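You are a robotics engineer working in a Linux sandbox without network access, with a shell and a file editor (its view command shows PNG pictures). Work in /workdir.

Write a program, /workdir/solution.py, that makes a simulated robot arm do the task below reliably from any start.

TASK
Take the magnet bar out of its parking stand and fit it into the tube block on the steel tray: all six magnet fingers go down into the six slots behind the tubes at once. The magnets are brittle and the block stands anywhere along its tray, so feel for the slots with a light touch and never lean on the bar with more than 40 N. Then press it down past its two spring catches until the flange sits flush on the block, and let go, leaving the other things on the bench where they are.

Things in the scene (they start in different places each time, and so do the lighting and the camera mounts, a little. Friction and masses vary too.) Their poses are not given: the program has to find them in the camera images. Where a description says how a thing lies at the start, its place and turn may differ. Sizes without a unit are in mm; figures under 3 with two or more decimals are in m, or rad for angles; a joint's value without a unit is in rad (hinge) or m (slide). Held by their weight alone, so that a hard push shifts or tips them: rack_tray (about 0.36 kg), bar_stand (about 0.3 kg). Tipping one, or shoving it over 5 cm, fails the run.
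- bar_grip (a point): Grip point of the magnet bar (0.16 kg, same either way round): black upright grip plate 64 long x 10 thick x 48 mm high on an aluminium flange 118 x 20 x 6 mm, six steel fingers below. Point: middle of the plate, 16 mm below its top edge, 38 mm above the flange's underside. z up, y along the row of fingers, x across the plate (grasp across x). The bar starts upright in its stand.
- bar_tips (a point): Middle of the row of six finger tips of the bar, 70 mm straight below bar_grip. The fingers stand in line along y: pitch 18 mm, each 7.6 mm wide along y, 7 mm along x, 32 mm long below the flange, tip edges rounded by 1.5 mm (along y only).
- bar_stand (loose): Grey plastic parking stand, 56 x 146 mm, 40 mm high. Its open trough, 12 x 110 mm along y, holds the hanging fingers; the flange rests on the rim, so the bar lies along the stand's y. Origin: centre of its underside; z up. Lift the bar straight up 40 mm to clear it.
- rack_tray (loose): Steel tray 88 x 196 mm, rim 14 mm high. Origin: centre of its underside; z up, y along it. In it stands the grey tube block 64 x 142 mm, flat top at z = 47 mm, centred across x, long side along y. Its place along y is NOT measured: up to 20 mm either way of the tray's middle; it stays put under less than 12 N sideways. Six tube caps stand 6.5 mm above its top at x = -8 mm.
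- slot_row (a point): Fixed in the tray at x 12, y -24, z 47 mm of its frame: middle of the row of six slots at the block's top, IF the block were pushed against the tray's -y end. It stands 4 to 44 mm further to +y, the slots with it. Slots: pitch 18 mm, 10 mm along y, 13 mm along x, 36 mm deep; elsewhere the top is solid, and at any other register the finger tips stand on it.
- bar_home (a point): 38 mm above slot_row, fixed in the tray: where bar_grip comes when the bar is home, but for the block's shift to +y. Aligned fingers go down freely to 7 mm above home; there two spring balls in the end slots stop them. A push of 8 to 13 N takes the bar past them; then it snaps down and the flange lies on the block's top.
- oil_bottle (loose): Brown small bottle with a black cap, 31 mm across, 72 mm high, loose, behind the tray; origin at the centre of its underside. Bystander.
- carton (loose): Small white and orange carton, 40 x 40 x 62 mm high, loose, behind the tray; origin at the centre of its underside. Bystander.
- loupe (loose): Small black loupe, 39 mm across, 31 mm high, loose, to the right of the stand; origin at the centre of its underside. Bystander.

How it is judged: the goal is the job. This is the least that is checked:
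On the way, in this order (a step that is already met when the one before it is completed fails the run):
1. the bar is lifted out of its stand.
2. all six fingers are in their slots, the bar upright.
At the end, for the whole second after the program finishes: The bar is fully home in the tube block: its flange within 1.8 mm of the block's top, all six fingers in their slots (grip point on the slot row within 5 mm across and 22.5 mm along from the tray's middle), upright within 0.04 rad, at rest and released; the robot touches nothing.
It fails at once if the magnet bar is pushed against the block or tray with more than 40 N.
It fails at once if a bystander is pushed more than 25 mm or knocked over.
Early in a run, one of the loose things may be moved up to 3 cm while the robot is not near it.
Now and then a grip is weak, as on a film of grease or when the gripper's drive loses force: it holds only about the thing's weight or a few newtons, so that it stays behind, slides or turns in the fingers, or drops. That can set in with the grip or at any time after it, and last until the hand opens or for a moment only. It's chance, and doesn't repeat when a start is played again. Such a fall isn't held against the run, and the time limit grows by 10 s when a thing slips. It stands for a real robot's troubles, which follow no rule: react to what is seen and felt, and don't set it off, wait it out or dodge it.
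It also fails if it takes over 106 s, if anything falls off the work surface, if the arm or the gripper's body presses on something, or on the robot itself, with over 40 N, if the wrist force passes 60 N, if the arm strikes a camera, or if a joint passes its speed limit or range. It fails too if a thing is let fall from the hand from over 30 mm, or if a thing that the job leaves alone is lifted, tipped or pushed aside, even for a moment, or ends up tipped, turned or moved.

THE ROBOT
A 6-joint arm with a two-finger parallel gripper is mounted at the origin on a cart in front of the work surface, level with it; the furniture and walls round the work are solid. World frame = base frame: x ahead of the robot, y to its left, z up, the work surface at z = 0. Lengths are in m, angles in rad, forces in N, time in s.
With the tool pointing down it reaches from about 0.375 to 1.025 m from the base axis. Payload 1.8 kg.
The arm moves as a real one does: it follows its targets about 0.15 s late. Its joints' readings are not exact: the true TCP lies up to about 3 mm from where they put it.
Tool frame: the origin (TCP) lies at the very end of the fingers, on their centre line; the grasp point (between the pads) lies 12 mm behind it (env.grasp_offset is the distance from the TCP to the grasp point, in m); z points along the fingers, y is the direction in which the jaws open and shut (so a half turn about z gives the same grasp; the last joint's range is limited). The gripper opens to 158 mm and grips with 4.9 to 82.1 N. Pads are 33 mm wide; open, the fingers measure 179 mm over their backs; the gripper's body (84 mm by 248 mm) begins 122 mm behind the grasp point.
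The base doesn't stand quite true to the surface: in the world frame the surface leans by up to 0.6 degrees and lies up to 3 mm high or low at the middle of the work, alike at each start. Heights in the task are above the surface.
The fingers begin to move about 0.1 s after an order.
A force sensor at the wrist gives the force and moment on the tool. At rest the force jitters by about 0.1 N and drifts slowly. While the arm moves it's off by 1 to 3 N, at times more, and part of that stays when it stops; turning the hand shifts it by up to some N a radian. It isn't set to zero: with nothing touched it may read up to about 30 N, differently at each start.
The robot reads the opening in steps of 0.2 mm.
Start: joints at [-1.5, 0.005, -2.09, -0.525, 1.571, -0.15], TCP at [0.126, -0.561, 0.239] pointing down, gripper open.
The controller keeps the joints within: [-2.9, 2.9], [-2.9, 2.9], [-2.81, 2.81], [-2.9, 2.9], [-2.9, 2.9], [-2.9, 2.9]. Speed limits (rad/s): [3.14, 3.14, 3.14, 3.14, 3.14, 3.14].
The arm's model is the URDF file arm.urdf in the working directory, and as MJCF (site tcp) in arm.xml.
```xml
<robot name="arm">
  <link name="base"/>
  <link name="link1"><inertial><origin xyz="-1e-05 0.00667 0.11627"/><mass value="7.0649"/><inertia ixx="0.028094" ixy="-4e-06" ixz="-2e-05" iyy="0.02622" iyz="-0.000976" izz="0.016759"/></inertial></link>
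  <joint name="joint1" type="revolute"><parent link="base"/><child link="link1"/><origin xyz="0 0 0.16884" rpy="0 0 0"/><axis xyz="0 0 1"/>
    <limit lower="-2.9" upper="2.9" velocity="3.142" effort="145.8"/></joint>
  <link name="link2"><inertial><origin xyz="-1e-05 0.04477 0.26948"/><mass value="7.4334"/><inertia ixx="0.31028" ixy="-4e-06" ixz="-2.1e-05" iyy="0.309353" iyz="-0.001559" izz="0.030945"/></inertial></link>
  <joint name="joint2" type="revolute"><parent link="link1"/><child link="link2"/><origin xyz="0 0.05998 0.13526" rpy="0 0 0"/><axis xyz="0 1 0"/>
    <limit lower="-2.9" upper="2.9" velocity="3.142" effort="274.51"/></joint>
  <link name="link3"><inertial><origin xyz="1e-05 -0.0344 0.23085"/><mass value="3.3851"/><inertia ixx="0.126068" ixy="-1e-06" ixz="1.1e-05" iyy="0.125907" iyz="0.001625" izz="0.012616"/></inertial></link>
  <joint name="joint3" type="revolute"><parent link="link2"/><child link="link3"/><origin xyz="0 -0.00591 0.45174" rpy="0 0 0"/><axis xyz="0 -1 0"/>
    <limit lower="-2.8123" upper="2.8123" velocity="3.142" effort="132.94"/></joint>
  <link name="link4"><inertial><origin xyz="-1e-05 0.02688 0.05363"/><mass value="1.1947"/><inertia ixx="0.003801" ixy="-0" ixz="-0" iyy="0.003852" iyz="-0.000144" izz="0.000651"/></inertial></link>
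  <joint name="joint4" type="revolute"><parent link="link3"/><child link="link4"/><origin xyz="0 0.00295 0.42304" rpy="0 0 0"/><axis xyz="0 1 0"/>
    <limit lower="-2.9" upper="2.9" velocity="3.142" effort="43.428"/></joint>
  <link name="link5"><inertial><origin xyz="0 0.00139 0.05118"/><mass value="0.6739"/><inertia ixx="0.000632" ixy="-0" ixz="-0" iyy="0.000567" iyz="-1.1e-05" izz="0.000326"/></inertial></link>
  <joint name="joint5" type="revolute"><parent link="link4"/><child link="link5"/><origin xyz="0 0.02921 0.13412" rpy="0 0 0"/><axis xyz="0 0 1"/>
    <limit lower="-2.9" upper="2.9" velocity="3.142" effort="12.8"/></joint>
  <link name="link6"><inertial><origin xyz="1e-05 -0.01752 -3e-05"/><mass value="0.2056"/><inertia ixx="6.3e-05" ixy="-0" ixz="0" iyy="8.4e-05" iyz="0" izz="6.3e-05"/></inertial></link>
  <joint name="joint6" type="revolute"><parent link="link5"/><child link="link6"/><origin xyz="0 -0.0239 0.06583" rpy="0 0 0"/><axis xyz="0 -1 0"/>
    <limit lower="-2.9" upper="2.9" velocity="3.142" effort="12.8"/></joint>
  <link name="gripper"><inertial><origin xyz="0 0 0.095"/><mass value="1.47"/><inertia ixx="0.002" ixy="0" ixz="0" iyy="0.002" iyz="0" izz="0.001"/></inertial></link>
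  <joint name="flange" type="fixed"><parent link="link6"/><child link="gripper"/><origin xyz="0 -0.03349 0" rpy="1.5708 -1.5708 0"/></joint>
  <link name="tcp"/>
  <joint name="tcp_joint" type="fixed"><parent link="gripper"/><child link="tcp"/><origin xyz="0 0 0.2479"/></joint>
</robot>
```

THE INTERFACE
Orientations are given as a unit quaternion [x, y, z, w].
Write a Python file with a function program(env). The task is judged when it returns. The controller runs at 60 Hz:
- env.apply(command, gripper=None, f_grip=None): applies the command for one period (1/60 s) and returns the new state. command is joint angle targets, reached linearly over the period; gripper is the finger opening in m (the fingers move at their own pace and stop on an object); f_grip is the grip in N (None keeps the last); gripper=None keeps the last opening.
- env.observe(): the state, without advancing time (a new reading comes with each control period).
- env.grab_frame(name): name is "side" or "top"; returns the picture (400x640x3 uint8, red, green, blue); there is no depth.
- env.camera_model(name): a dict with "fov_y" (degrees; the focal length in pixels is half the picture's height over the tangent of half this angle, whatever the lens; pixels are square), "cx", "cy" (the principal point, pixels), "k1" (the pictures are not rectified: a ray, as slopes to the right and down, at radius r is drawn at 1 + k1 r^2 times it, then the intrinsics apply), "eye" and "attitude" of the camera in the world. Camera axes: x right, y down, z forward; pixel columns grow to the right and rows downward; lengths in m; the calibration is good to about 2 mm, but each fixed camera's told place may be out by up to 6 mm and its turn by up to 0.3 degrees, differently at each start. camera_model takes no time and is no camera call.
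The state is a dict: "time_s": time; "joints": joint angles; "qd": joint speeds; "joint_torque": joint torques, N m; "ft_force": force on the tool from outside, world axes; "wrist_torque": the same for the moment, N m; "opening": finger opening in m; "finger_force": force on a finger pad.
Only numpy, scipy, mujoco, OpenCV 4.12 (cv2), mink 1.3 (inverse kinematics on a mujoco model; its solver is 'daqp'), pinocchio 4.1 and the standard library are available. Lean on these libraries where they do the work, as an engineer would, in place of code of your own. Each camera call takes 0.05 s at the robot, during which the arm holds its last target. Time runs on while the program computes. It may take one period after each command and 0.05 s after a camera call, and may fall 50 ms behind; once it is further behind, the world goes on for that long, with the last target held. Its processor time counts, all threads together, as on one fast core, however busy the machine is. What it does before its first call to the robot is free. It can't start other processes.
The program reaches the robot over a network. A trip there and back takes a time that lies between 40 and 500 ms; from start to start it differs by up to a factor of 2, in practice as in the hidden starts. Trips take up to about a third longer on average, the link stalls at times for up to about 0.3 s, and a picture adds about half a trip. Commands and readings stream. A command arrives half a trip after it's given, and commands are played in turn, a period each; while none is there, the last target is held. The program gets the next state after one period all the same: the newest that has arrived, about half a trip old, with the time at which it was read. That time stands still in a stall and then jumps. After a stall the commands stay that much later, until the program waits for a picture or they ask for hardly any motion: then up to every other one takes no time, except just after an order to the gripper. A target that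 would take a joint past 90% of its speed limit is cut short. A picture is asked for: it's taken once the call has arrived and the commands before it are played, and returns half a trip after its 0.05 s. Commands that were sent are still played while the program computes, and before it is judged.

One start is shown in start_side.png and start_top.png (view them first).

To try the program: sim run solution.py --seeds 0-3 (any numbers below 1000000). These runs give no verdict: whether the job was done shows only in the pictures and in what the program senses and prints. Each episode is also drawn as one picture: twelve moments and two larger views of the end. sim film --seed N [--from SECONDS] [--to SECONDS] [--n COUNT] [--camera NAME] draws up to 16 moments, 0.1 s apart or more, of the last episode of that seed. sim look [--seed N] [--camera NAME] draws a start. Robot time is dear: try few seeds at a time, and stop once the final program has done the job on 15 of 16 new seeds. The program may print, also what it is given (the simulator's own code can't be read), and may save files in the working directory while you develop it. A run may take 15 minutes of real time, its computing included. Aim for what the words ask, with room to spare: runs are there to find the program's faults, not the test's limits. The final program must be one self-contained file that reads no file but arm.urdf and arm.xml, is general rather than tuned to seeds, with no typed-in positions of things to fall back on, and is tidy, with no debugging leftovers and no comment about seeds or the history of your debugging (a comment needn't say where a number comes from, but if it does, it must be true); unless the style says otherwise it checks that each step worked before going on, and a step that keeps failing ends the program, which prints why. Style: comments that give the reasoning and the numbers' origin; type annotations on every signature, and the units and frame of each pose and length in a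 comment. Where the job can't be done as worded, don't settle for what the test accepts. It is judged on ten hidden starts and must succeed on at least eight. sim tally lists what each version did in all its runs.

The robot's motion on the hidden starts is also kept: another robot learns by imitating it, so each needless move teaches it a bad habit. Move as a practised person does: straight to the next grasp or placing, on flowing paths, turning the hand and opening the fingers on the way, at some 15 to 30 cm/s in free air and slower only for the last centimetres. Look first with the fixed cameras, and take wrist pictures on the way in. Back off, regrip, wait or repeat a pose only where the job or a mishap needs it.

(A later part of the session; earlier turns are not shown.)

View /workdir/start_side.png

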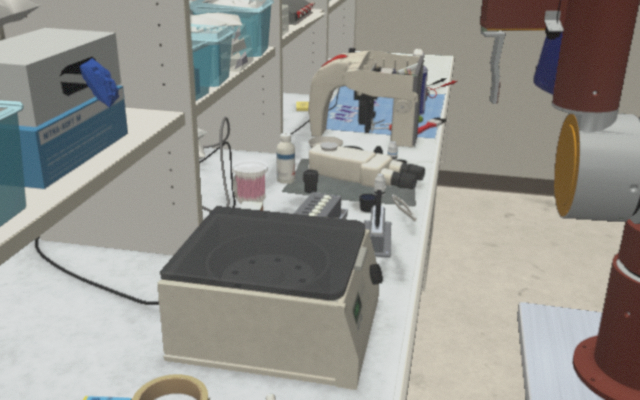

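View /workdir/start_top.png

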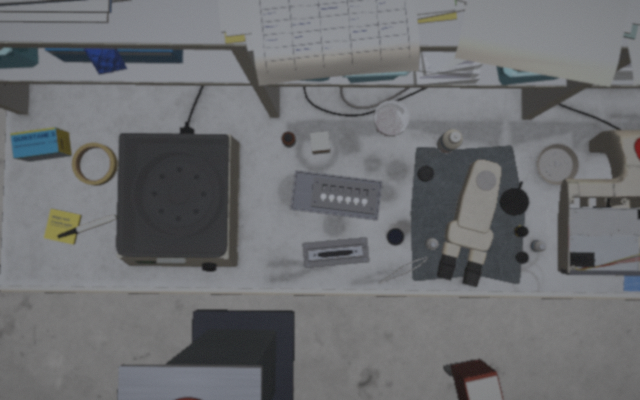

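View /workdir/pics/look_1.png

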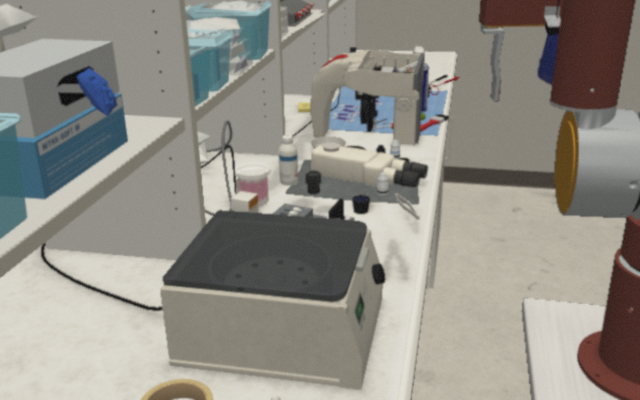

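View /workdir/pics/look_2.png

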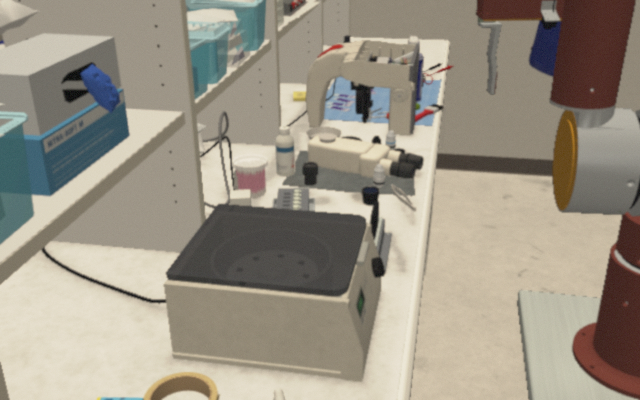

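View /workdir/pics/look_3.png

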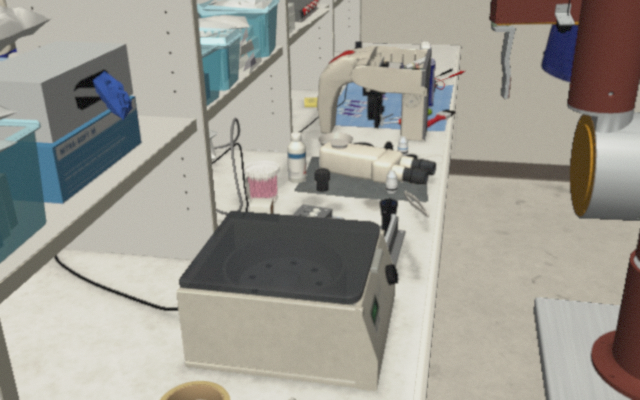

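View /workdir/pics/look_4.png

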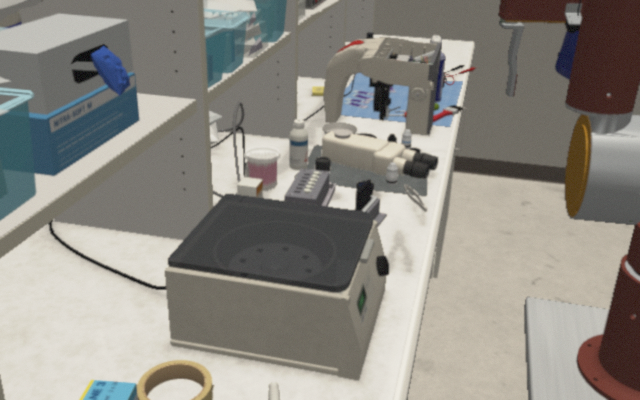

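```bash
cd /workdir; for s in $(seq 0 23); do p=$(sim look --seed $s --camera top | awk '{print $2}'); mkdir -p data; cp $p data/look_top_$s.png; done; python -c "
import cv2,numpy as np
T=[cv2.resize(cv2.imread(f'data/look_top_{s}.png')[100:300,230:450],None,fx=1.5,fy=1.5,interpolation=cv2.INTER_CUBIC) for s in range(24)]
cv2.imwrite('/tmp/m.png',np.vstack([np.hstack(T[i*6:i*6+6]) for i in range(4)]))"
cat > probe.py <<'E'
import numpy as np, pickle, time
def program(env):
    s=env.observe(); print(s, env.grasp_offset)
    cm={n:env.camera_model(n) for n in ('top','side')}; print(cm)
    fr=[]
    for i in range(4):
        fr.append(env.grab_frame('top')); print(env.observe()['time_s'])
    sd=env.grab_frame('side')
    q=np.array(s['joints']); L=[]
    for i in range(90):
        s=env.apply(q); L.append([s['time_s'],*s['ft_force'],*s['wrist_torque'],*s['joints']])
    L=np.array(L); print(L[:,0]); print(L.mean(0),L.std(0))
    pickle.dump((cm,fr,sd),open('data/probe_%d.pkl'%time.time_ns(),'wb'))
E
sim run probe.py --seeds 0-1; ls data
```

View /tmp/m.png

```text
seed 0: ran (4.68 s)
  peaks (forces smoothed over 0.04 s; joint_speed as a share of its limit): {'wrist_N': 0.82, 'joint_speed': 0.01}
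  printed:
    {'time_s': 0.0, 'joints': array([-1.50051334,  0.00559184, -2.09971168, -0.51873062,  1.57084116,
           -0.15050387]), 'qd': array([-0.00443053,  0.00695188, -0.00786866,  0.00626433, -0.00627009,
           -0.00013479]), 'joint_torque': array([ 1.34280038e-01, -3.86072127e+01,  2.35042323e+01, -5.36921205e+00,
           -4.62751405e-03,  1.65102452e-02]), 'ft_force': array([  8.98948481,  17.56649692, -29.44229822]), 'wrist_torque': array([ 0.59743652, -0.02623085,  0.16769849]), 'finger_force': 0.0, 'opening': 0.157896} 0.0115
    {'top': {'fov_y': 35.58783288947365, 'cx': 328.3309293310718, 'cy': 197.50246243285912, 'k1': 0.01904726295332709, 'eye': array([ 0.47944531, -0.29598152,  1.39234871]), 'attitude': array([ 0.70785663, -0.70589606,  0.01902878, -0.0169599 ])}, 'side': {'fov_y': 32.66414723443152, 'cx': 319.78302982452254, 'cy': 192.0564543639269, 'k1': 0.07441301916582371, 'eye': array([0.26890858, 0.865021  , 0.61384167]), 'attitude': array([-0.08486377,  0.83286589, -0.54351091,  0.06106098])}}
    0.2333
    0.6
    0.9417
    1.2667
    [1.6833 1.7    1.7167 1.725  1.7417 1.7583 1.775  1.8    1.8167 1.8333
     1.8417 1.8417 1.8583 1.875  1.8917 1.9333 1.95   1.9583 1.9583 1.975
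     1.9917 2.0083 2.0417 2.0583 2.075  2.0917 2.1083 2.125  2.1417 2.1583
     2.175  2.1917 2.2    2.2    2.2167 2.2333 2.25   2.3    2.3167 2.3167
     2.325  2.3417 2.3583 2.375  2.4083 2.425  2.4417 2.4417 2.4417 2.4583
     2.475  2.4917 2.5417 2.5667 2.5833 2.6    2.6167 2.6167 2.625  2.6417
     2.6583 2.675  2.7167 2.7333 2.75   2.7667 2.7833 2.8    2.8    2.8167
     2.8333 2.85   2.875  2.8917 2.9083 2.9333 2.95   2.9667 2.9917 3.0083
     3.025  3.0333 3.0333 3.05   3.0667 3.0833 3.1083 3.125  3.1417 3.1583]
    [ 2.41268667e+00  8.89963607e+00  1.78149940e+01 -2.98748076e+01
      6.12366213e-01 -1.29136124e-02  1.66836280e-01 -1.50053966e+00
      5.64550116e-03 -2.10122651e+00 -5.18624780e-01  1.57078299e+00
     -1.50500187e-01] [4.34333688e-01 2.05987503e-01 2.28500518e-01 2.78643133e-01
     1.26985020e-02 9.47243677e-03 5.79168583e-03 1.75242939e-05
     6.79595327e-05 8.89987564e-04 1.03471762e-04 3.18499264e-05
     1.49242240e-06]
seed 1: ran (4.28 s)
  peaks (forces smoothed over 0.04 s; joint_speed as a share of its limit): {'wrist_N': 0.81, 'joint_speed': 0.01}
  printed:
    {'time_s': 0.0, 'joints': array([-1.50051207,  0.005593  , -2.09971345, -0.51873189,  1.57084152,
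           -0.15050051]), 'qd': array([-0.00505189,  0.0073899 , -0.00773613,  0.0066009 , -0.00454102,
            0.00064923]), 'joint_torque': array([ 1.43232610e-01, -3.86613489e+01,  2.35246651e+01, -5.36308107e+00,
            4.09927996e-02,  3.84415977e-02]), 'ft_force': array([  2.69570482, -16.5408099 ,  -7.58654088]), 'wrist_torque': array([ 0.04484102, -0.01712667,  0.06635911]), 'finger_force': 0.0, 'opening': 0.157896} 0.0115
    {'top': {'fov_y': 35.58783288947365, 'cx': 328.3309293310718, 'cy': 197.50246243285912, 'k1': 0.01904726295332709, 'eye': array([ 0.47920661, -0.30667902,  1.38788222]), 'attitude': array([-0.70022245,  0.71379214, -0.01209089,  0.00656651])}, 'side': {'fov_y': 32.66414723443152, 'cx': 319.78302982452254, 'cy': 192.0564543639269, 'k1': 0.07441301916582371, 'eye': array([0.2865682 , 0.87004833, 0.6369777 ]), 'attitude': array([-0.07995   ,  0.83868484, -0.53606968,  0.05333891])}}
    0.1917
    0.4917
    0.775
    1.0417
    [1.3417 1.3583 1.375  1.3917 1.4083 1.425  1.4333 1.4333 1.45   1.4667
     1.4667 1.4917 1.5083 1.5583 1.575  1.5917 1.6083 1.625  1.6417 1.6583
     1.6667 1.6833 1.7083 1.725  1.7417 1.7583 1.775  1.7917 1.8083 1.825
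     1.8417 1.8583 1.875  1.8917 1.9083 1.925  1.9417 1.9583 1.9667 1.975
     1.9917 2.0083 2.0417 2.0583 2.075  2.0917 2.1083 2.125  2.1417 2.1583
     2.175  2.1917 2.2    2.2167 2.2333 2.2583 2.275  2.2833 2.3    2.3167
     2.3333 2.35   2.3667 2.3833 2.4    2.425  2.4417 2.4583 2.475  2.4917
     2.5083 2.5167 2.5333 2.55   2.5667 2.5833 2.6083 2.625  2.6417 2.65
     2.6667 2.6833 2.7    2.7167 2.7333 2.75   2.7667 2.7833 2.8    2.8167]
    [ 2.07787000e+00  2.60229403e+00 -1.61557541e+01 -7.83443311e+00
      5.09625082e-02 -1.05551899e-02  6.16958294e-02 -1.50053794e+00
      5.65118550e-03 -2.10127108e+00 -5.18613969e-01  1.57078478e+00
     -1.50500141e-01] [4.33615661e-01 1.73085827e-01 2.05081098e-01 2.89022654e-01
     1.35297431e-02 8.14469849e-03 6.89632207e-03 1.98660072e-05
     6.90718040e-05 8.73377396e-04 1.01028182e-04 3.40016189e-05
     1.23957481e-06]
seed 0 drawn, picture: /workdir/pics/film_2_0.png
seed 1 drawn, picture: /workdir/pics/film_2_1.png
2 run
look_top_0.png
look_top_1.png
look_top_10.png
look_top_11.png
look_top_12.png
look_top_13.png
look_top_14.png
look_top_15.png
look_top_16.png
look_top_17.png
look_top_18.png
look_top_19.png
look_top_2.png
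look_top_20.png
look_top_21.png
look_top_22.png
look_top_23.png
look_top_3.png
look_top_4.png
look_top_5.png
look_top_6.png
look_top_7.png
look_top_8.png
look_top_9.png
probe_1799212974702417508.pkl
probe_1799212975229007132.pkl
```

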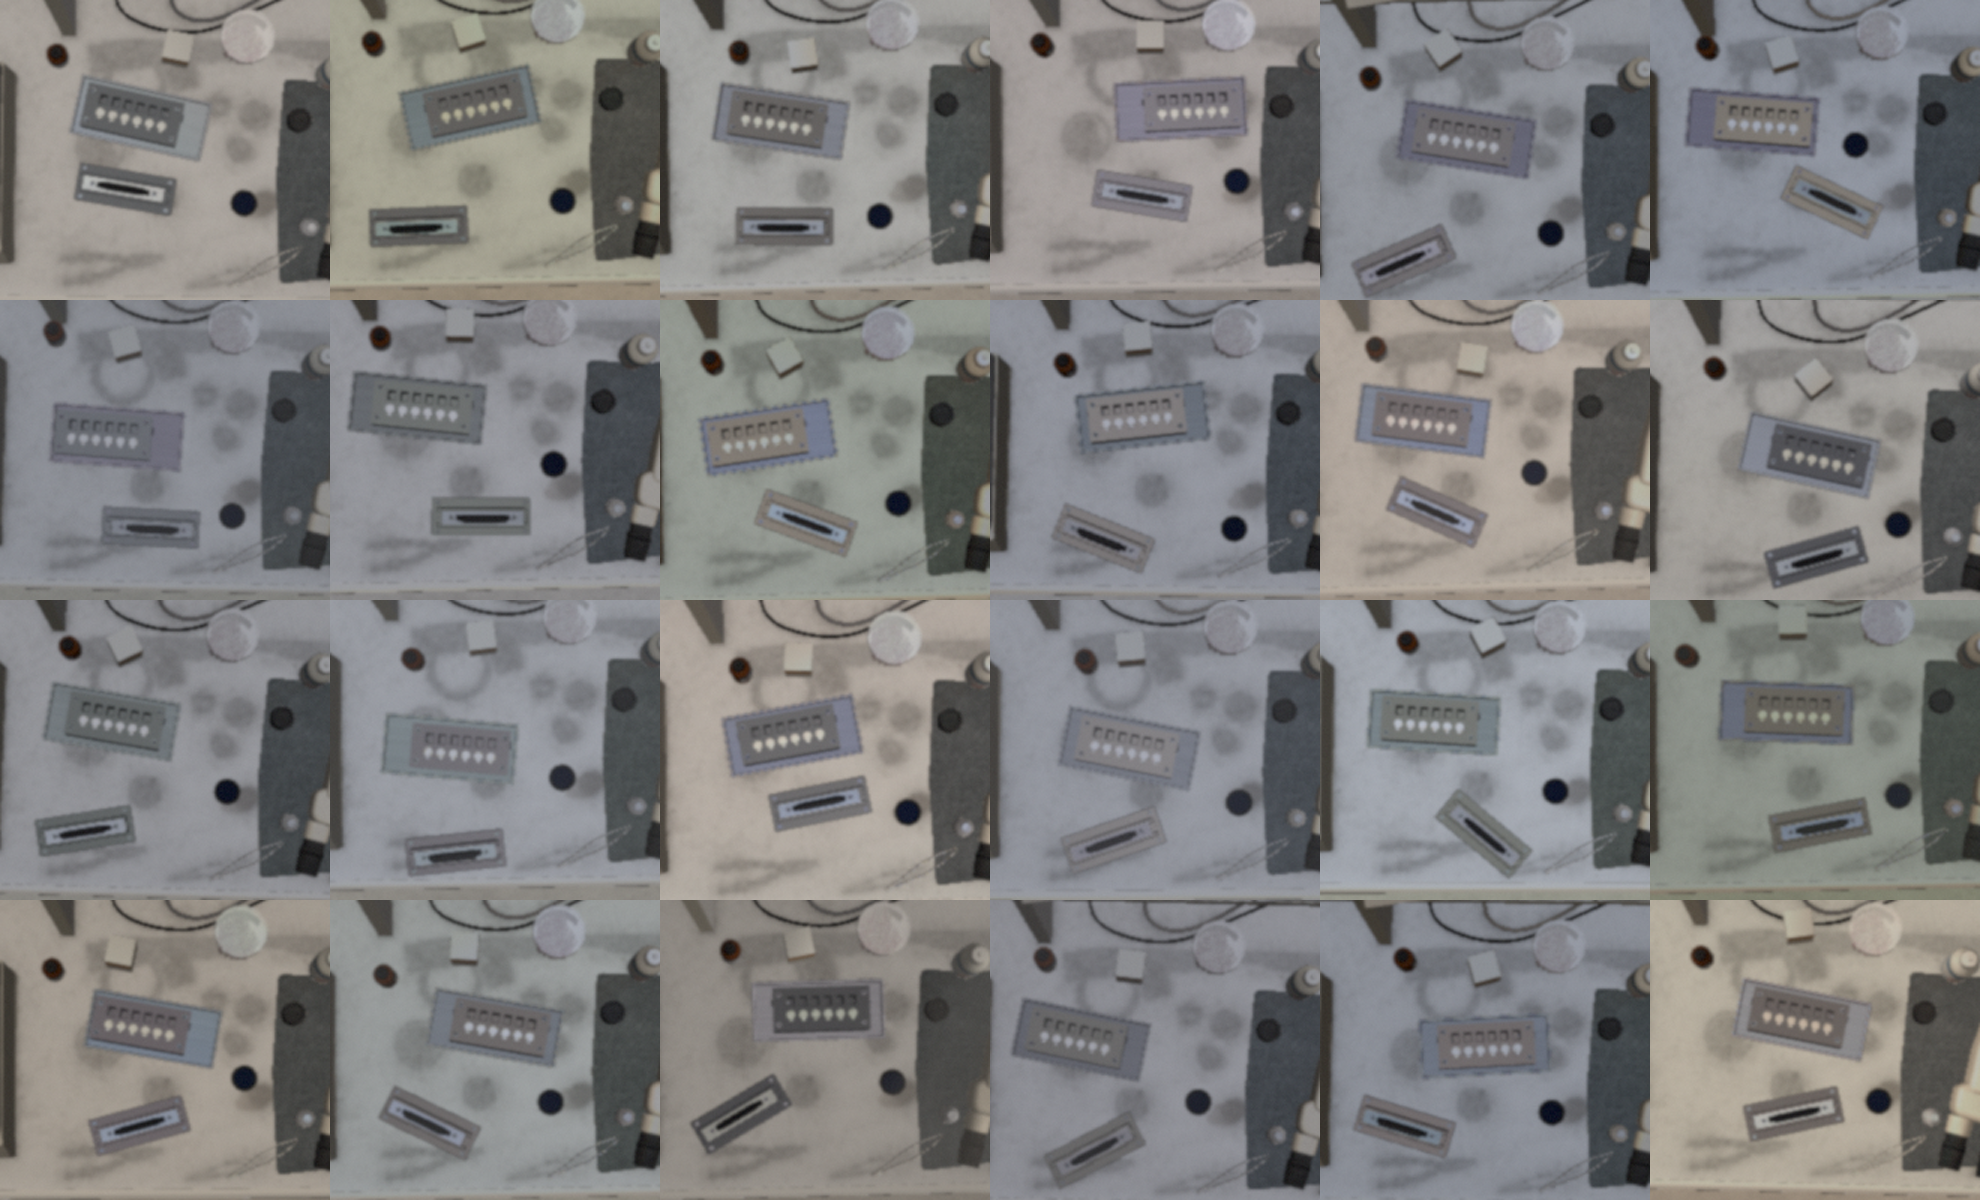

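```bash
cd /workdir; cat > common.py <<'E'
import numpy as np, mujoco, mink, cv2, pickle
from scipy.spatial.transform import Rotation as Rot
M=mujoco.MjModel.from_xml_path('arm.xml'); D=mujoco.MjData(M)
def fk(q):
    D.qpos[:]=q; mujoco.mj_kinematics(M,D); return D.site_xpos[0].copy(), D.site_xmat[0].reshape(3,3).copy()
def proj(cm,P):
    R=Rot.from_quat(cm['attitude']).as_matrix(); c=(np.asarray(P)-cm['eye'])@R
    s=c[...,:2]/c[...,2:]; s=s*(1+cm['k1']*(s**2).sum(-1,keepdims=True))
    return s*200/np.tan(np.radians(cm['fov_y'])/2)+[cm['cx'],cm['cy']]
def unproj(cm,uv,z):
    R=Rot.from_quat(cm['attitude']).as_matrix()
    d=(np.asarray(uv,float)-[cm['cx'],cm['cy']])/(200/np.tan(np.radians(cm['fov_y'])/2)); s=d.copy()
    for _ in range(4): s=d/(1+cm['k1']*(s**2).sum(-1,keepdims=True))
    r=np.concatenate([s,np.ones_like(s[...,:1])],-1)@R.T
    return cm['eye']+r*((z-cm['eye'][2])/r[...,2:])
E
python -c "
from common import *
import glob
print(fk([-1.5, 0.005, -2.09, -0.525, 1.571, -0.15]))
f=sorted(glob.glob('data/probe*'))
for g in f:
  cm,fr,sd=pickle.load(open(g,'rb'))
  print(unproj(cm['top'],[[230,100],[450,300],[335,200],[335,253]],0.05))
  print(np.std(fr[0].astype(float)-fr[1])/1.41, [x.mean() for x in fr])
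cm,fr,sd=pickle.load(open(f[0],'rb'))
a=np.mean(fr,0)[140:260,265:385]
cv2.imwrite('/tmp/a.png',cv2.resize(np.clip(a[...,::-1]*1.3,0,255).astype('uint8'),None,fx=9,fy=9,interpolation=cv2.INTER_CUBIC))
"
```

View /tmp/a.png

View /workdir/pics/film_2_0.png

```text
(array([ 0.12630424, -0.56115827,  0.23896211]), array([[ 2.19003076e-01, -9.75724133e-01,  2.63076956e-04],
       [-9.75723826e-01, -2.19003217e-01, -7.79120169e-04],
       [ 8.17821051e-04, -8.60607407e-05, -9.99999662e-01]]))
[[ 0.72832396 -0.10993781  0.05      ]
 [ 0.29017254 -0.57344742  0.05      ]
 [ 0.50877712 -0.33169025  0.05      ]
 [ 0.39521634 -0.32946478  0.05      ]]
1.1469032581887924 [np.float64(122.92905338541667), np.float64(122.929234375), np.float64(122.93361848958334), np.float64(122.93116536458334)]
[[ 0.759196   -0.08575385  0.05      ]
 [ 0.32919469 -0.56049159  0.05      ]
 [ 0.5424851  -0.31421472  0.05      ]
 [ 0.428575   -0.31445779  0.05      ]]
1.1049638833214734 [np.float64(125.2747734375), np.float64(125.27748828125), np.float64(125.2813203125), np.float64(125.28240625)]
```

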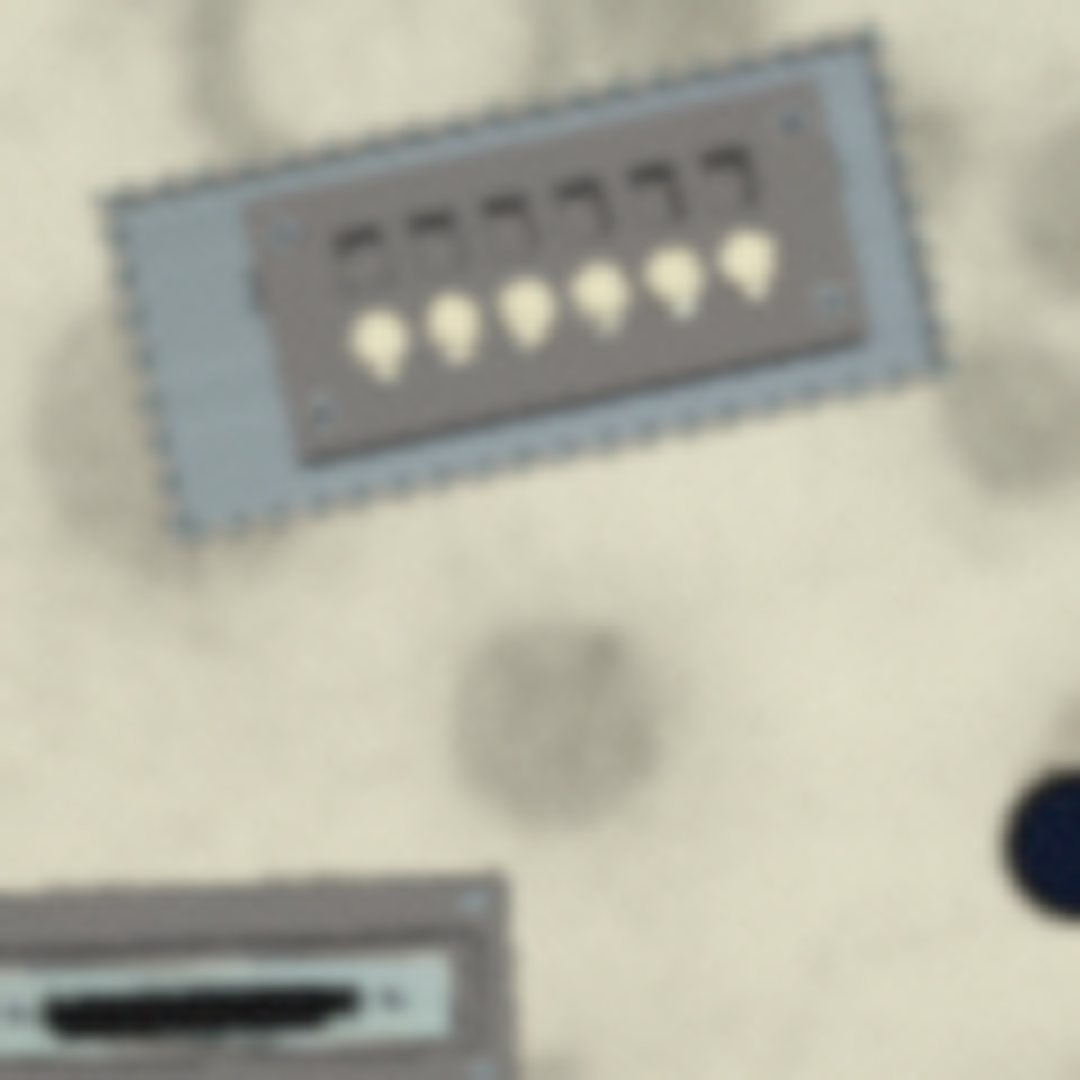

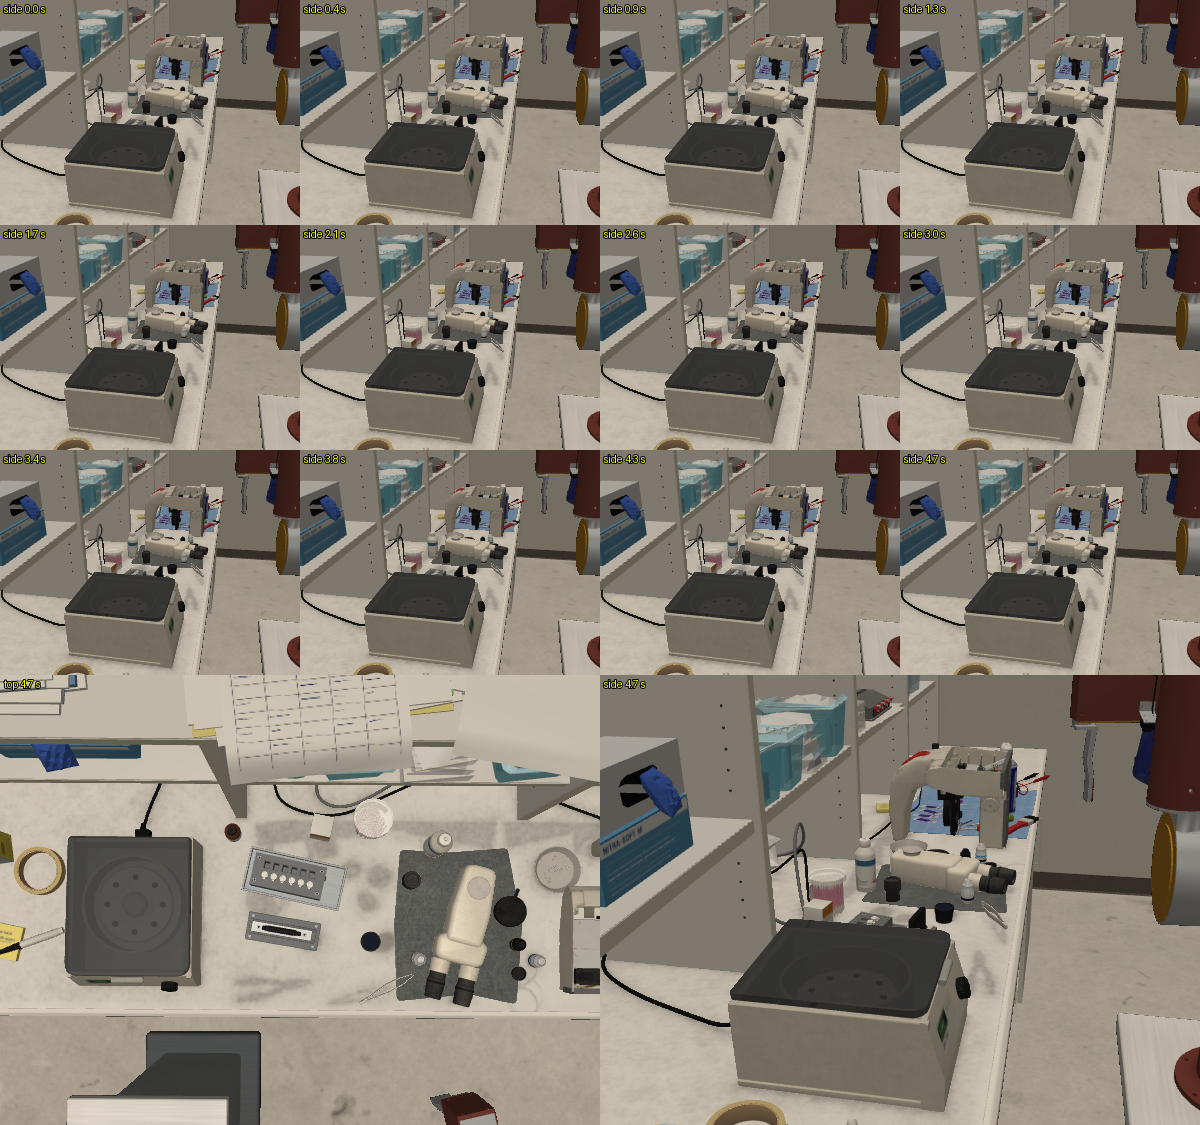

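```bash
cd /workdir; cat > probe2.py <<'E'
import numpy as np, pickle, time, mujoco, mink
from scipy.spatial.transform import Rotation as Rot
M=mujoco.MjModel.from_xml_path('arm.xml'); C=mink.Configuration(M)
T=mink.FrameTask('tcp','site',1.,1.)
def Rz(yaw):
    c,s=np.cos(yaw),np.sin(yaw)
    return np.array([[s,-c,0],[-c,-s,0],[0,0,-1.]])
def ik(q,p,yaw):
    C.update(q); T.set_target(mink.SE3.from_rotation_and_translation(mink.SO3.from_matrix(Rz(yaw)),p))
    for _ in range(2): C.integrate_inplace(mink.solve_ik(C,[T],1.,'daqp',1e-9),1.)
    return C.q.copy()
def program(env):
    s=env.observe(); q=np.array(s['joints']); C.update(q)
    X=C.get_transform_frame_to_world('tcp','site'); R=X.rotation().as_matrix()
    cur=np.r_[X.translation(),np.arctan2(-R[1,1],-R[0,1])]
    cm={n:env.camera_model(n) for n in ('top','side')}
    shots=[(env.grab_frame('top'),env.grab_frame('side'),env.observe())]; L=[]
    for g in [(0.30,-0.42,0.16,0.2),(0.38,-0.45,0.14,0),(0.42,-0.3,0.12,0),(0.42,-0.3,0.12,0.7),(0.42,-0.3,0.12,-0.7),(0.53,-0.3,0.12,0),(0.45,-0.22,0.12,0.3)]:
        g=np.array(g); n=int(60*max(1.2,np.linalg.norm(g[:3]-cur[:3])/0.15))
        for i in range(n+30):
            u=min(1,(i+1)/n); u=u**3*(10-15*u+6*u*u); x=cur+(g-cur)*u
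            q=ik(q,x[:3],x[3]); s=env.apply(q,gripper=0.045); L.append((x,q,s))
        cur=g
        shots.append((env.grab_frame('top'),env.grab_frame('side'),env.observe()))
    pickle.dump((cm,shots,L),open('data/p2_%d.pkl'%time.time_ns(),'wb'))
E
sim run probe2.py --seeds 2; python -c "
from common import *
import glob
cm,shots,L=pickle.load(open(sorted(glob.glob('data/p2_*'))[-1],'rb'))
T=[s[0][...,::-1] for s in shots];cv2.imwrite('/tmp/a.png',np.vstack([np.hstack(T[i:i+3]+[T[0]]*(3-len(T[i:i+3]))) for i in (0,3,6)]))
T=[s[1][...,::-1] for s in shots];cv2.imwrite('/tmp/b.png',np.vstack([np.hstack(T[i:i+3]+[T[0]]*(3-len(T[i:i+3]))) for i in (0,3,6)]))
for x,q,s in L[::10]: print(s['time_s'],x.round(4),((fk(s['joints'])[0]-x[:3])*1e3).round(2),s['ft_force'].round(1),s['opening'])
"
```

View /tmp/a.png

View /tmp/b.png

```text
seed 2: ran (19.94 s)
  peaks (forces smoothed over 0.04 s; joint_speed as a share of its limit): {'wrist_N': 2.31, 'joint_speed': 0.67}
seed 2 drawn, picture: /workdir/pics/film_3_2.png
1 run
0.7 [ 0.1255 -0.5542  0.2319  0.2208] [-0.04  0.1  -0.13] [ -0.3  -6.2 -25.4] 0.157896
0.8667 [ 0.1279 -0.5523  0.2309  0.2205] [-2.51 -1.73  0.8 ] [ -0.5  -6.5 -25.5] 0.157896
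1.0417 [ 0.1398 -0.5432  0.226   0.2191] [-14.65 -10.19   5.37] [ -1.3  -7.3 -24.1] 0.157552
1.2083 [ 0.163  -0.5253  0.2164  0.2163] [-38.11 -25.47  12.57] [ -2.5  -7.  -25.4] 0.118164
1.3667 [ 0.1951 -0.5007  0.2032  0.2125] [-62.53 -46.66  24.79] [ -2.   -7.7 -26.3] 0.070864
1.5333 [ 0.2304 -0.4735  0.1887  0.2083] [-78.15 -59.44  31.66] [ -0.9  -6.3 -27.1] 0.045924
1.7 [ 0.2624 -0.4489  0.1755  0.2045] [-80.95 -62.06  33.22] [ -0.7  -7.5 -26.3] 0.045064
1.875 [ 0.2857 -0.431   0.1659  0.2017] [-68.08 -52.25  28.12] [ -0.9  -7.1 -24.3] 0.045064
2.0417 [ 0.2975 -0.4219  0.161   0.2003] [-46.21 -36.03  21.98] [ -0.5  -6.4 -24.7] 0.045064
2.2083 [ 0.3  -0.42  0.16  0.2 ] [-21.92 -17.28  12.55] [ -0.2  -4.5 -26.3] 0.045064
2.35 [ 0.3  -0.42  0.16  0.2 ] [-7.47 -6.4   6.29] [  0.1  -5.4 -25.4] 0.045064
2.5167 [ 0.3  -0.42  0.16  0.2 ] [-0.95 -0.97  1.67] [ -0.5  -6.4 -25.7] 0.045064
2.7083 [ 0.3  -0.42  0.16  0.2 ] [-0.13 -0.48  0.57] [ -0.8  -6.3 -25.6] 0.045064
3.6583 [ 0.3013 -0.4205  0.1597  0.1968] [-1.28  0.48  0.33] [ -0.7  -6.5 -25.5] 0.045064
3.8417 [ 0.3095 -0.4236  0.1576  0.1763] [-9.49  3.56  2.38] [ -0.8  -6.5 -25.3] 0.045064
3.9833 [ 0.3258 -0.4297  0.1536  0.1355] [-25.33   9.93   5.82] [ -0.5  -6.2 -25.1] 0.045064
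4.1667 [ 0.3462 -0.4373  0.1484  0.0844] [-40.08  17.48   6.68] [ -3.4  -5.4 -25.7] 0.045064
4.3333 [ 0.3648 -0.4443  0.1438  0.0379] [-43.65  17.02   9.7 ] [  0.   -6.3 -25.6] 0.045064
4.4917 [ 0.3765 -0.4487  0.1409  0.0088] [-38.4   15.28   7.88] [ -2.5  -5.4 -24.5] 0.045064
4.6667 [ 3.799e-01 -4.500e-01  1.400e-01  1.000e-04] [-22.32   9.35   3.48] [ -0.1  -6.4 -24.3] 0.045064
4.7333 [ 0.38 -0.45  0.14  0.  ] [-15.91   6.98   1.73] [  0.5  -7.2 -24.3] 0.045064
5.0083 [ 0.38 -0.45  0.14  0.  ] [-1.38  1.04 -0.77] [ -0.6  -7.1 -26.1] 0.045064
5.1583 [ 0.38 -0.45  0.14  0.  ] [-0.4   0.39 -0.26] [ -1.1  -6.7 -25.5] 0.045064
6.1 [ 0.3803 -0.4488  0.1398  0.    ] [-0.33 -1.19  0.15] [ -1.   -6.6 -25.3] 0.045064
6.275 [ 0.3836 -0.4366  0.1382  0.    ] [ -3.59 -13.41   1.79] [ -1.1  -6.6 -25.4] 0.045064
6.4417 [ 0.391  -0.4087  0.1345  0.    ] [-10.42 -40.94   5.56] [ -1.3  -6.5 -25.3] 0.045064
6.6083 [ 0.401  -0.3711  0.1295  0.    ] [-17.02 -69.7    8.63] [ -1.4  -8.8 -26.8] 0.045064
6.775 [ 0.4108 -0.3346  0.1246  0.    ] [-21.62 -82.73  10.16] [ -0.3  -6.6 -26. ] 0.045064
6.9417 [ 0.4174 -0.3097  0.1213  0.    ] [-19.39 -74.97  10.1 ] [ -0.1  -6.4 -24.4] 0.045064
7.1083 [ 0.4199 -0.3005  0.1201  0.    ] [-11.88 -46.7    6.56] [  0.3  -5.9 -24.2] 0.045064
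7.275 [ 0.42 -0.3   0.12  0.  ] [ -4.23 -17.52   2.76] [ -0.5  -7.2 -24.1] 0.045064
7.425 [ 0.42 -0.3   0.12  0.  ] [-0.66 -3.85  0.85] [ -1.   -6.8 -25.8] 0.045064
7.6083 [ 0.42 -0.3   0.12  0.  ] [ 0.17 -0.64  0.32] [ -0.8  -6.7 -25.1] 0.045064
8.525 [ 0.42   -0.3     0.12    0.0021] [ 0.12  0.15 -0.06] [ -0.7  -6.8 -25.6] 0.045064
8.7083 [ 0.42   -0.3     0.12    0.0452] [ 0.13  0.17 -0.05] [ -0.8  -6.9 -25.6] 0.045064
8.875 [ 0.42   -0.3     0.12    0.1616] [ 0.13  0.18 -0.05] [ -0.7  -7.  -25.8] 0.045064
8.9917 [ 0.42   -0.3     0.12    0.3318] [0.3  0.05 0.33] [ -1.4  -6.9 -25. ] 0.045064
9.2 [ 0.42   -0.3     0.12    0.5074] [0.25 0.05 0.31] [ -0.   -6.2 -26.6] 0.045064
9.375 [ 0.42   -0.3     0.12    0.6374] [0.25 0.07 0.3 ] [ -0.4  -6.6 -24.9] 0.045064
9.525 [ 0.42   -0.3     0.12    0.6945] [0.25 0.08 0.29] [ -0.9  -7.  -26.3] 0.045064
9.6167 [ 0.42 -0.3   0.12  0.7 ] [0.2  0.11 0.24] [ -0.9  -6.5 -26. ] 0.045064
9.875 [ 0.42 -0.3   0.12  0.7 ] [0.23 0.1  0.27] [ -0.8  -5.7 -25.7] 0.045064
10.0417 [ 0.42 -0.3   0.12  0.7 ] [0.22 0.1  0.26] [ -0.8  -5.6 -25.3] 0.045064
11.0 [ 0.42  -0.3    0.12   0.699] [0.23 0.1  0.27] [ -0.5  -5.8 -25.6] 0.045064
11.1167 [ 0.42   -0.3     0.12    0.6383] [0.22 0.1  0.26] [ -0.6  -5.9 -25.6] 0.045064
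11.3333 [ 0.42   -0.3     0.12    0.4344] [0.23 0.1  0.27] [ -0.6  -5.8 -25.8] 0.045064
11.4833 [ 0.42   -0.3     0.12    0.1089] [0.22 0.1  0.26] [ -0.7  -5.8 -25.4] 0.045064
11.6667 [ 0.42   -0.3     0.12   -0.2488] [0.22 0.1  0.26] [ -0.5  -5.6 -26.3] 0.045064
11.7833 [ 0.42   -0.3     0.12   -0.5338] [0.22 0.1  0.26] [ -0.9  -6.4 -24.4] 0.045064
11.9583 [ 0.42   -0.3     0.12   -0.6775] [0.22 0.1  0.26] [ -1.   -6.2 -23.8] 0.045064
12.1667 [ 0.42 -0.3   0.12 -0.7 ] [0.21 0.09 0.26] [ -0.5  -5.9 -27.2] 0.045064
12.3333 [ 0.42 -0.3   0.12 -0.7 ] [0.21 0.09 0.26] [ -1.   -7.1 -25.2] 0.045064
12.4917 [ 0.42 -0.3   0.12 -0.7 ] [0.21 0.09 0.26] [ -1.5  -7.8 -25.6] 0.045064
13.475 [ 0.42 -0.3   0.12 -0.7 ] [0.21 0.09 0.26] [ -1.6  -7.3 -25.6] 0.045064
13.6417 [ 0.4231 -0.3     0.12   -0.6804] [-2.87  0.09  0.26] [ -1.7  -7.3 -25.5] 0.045064
13.8083 [ 0.4367 -0.3     0.12   -0.5934] [-16.53   0.09   0.26] [ -1.9  -7.2 -25.3] 0.045064
13.9667 [ 0.4609 -0.3     0.12   -0.44  ] [-40.57   0.13  -0.25] [ -1.7  -7.1 -24.3] 0.045064
14.125 [ 0.4891 -0.3     0.12   -0.26  ] [-61.52  -0.12  -1.53] [ -1.5  -7.  -25.3] 0.045064
14.2917 [ 0.5133 -0.3     0.12   -0.1066] [-64.7   -1.68  -0.46] [ -1.2  -6.2 -26.6] 0.045064
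14.4667 [ 0.5269 -0.3     0.12   -0.0196] [-50.29  -1.8   -0.82] [ -2.3  -7.6 -25.5] 0.045064
14.625 [ 0.53 -0.3   0.12 -0.  ] [-28.55  -1.81  -1.14] [ -1.5  -6.2 -24.8] 0.045064
14.8 [ 0.53 -0.3   0.12  0.  ] [-9.7  -1.67 -1.52] [ -1.   -6.8 -25.2] 0.045064
14.925 [ 0.53 -0.3   0.12  0.  ] [-3.85 -1.36 -1.75] [ -1.6  -6.5 -25.5] 0.045064
15.1417 [ 0.53 -0.3   0.12  0.  ] [-0.91 -0.58 -0.56] [ -0.9  -6.5 -25.2] 0.045064
16.175 [ 0.5287 -0.2987  0.12    0.0048] [ 1.27 -1.22 -0.13] [ -1.1  -6.5 -25.3] 0.045064
16.35 [ 0.5205 -0.2905  0.12    0.0356] [ 9.49 -9.43 -0.13] [ -0.9  -6.5 -25.3] 0.045064
16.4917 [ 0.5042 -0.2742  0.12    0.0967] [ 25.77 -25.72  -0.13] [ -1.   -6.8 -25.5] 0.045064
16.675 [ 0.4838 -0.2538  0.12    0.1733] [ 39.58 -39.5   -1.49] [ -1.1  -6.9 -26.2] 0.045064
16.7917 [ 0.4652 -0.2352  0.12    0.2431] [ 49.69 -49.65  -1.44] [ -0.8  -7.8 -25.9] 0.045064
17.0083 [ 0.4535 -0.2235  0.12    0.2868] [ 38.49 -38.22  -0.21] [  0.7  -6.9 -25.6] 0.045064
17.1667 [ 0.4501 -0.2201  0.12    0.2998] [ 31.   -31.27   0.47] [ -1.4  -8.7 -25.3] 0.045064
17.3333 [ 0.45 -0.22  0.12  0.3 ] [ 15.7  -15.63   0.14] [ -1.1  -5.5 -25.4] 0.045064
17.4917 [ 0.45 -0.22  0.12  0.3 ] [ 5.02 -4.63  0.54] [ -1.   -6.5 -25.9] 0.045064
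17.6667 [ 0.45 -0.22  0.12  0.3 ] [ 0.88 -0.56  0.44] [ -1.   -6.3 -25.6] 0.045064
```

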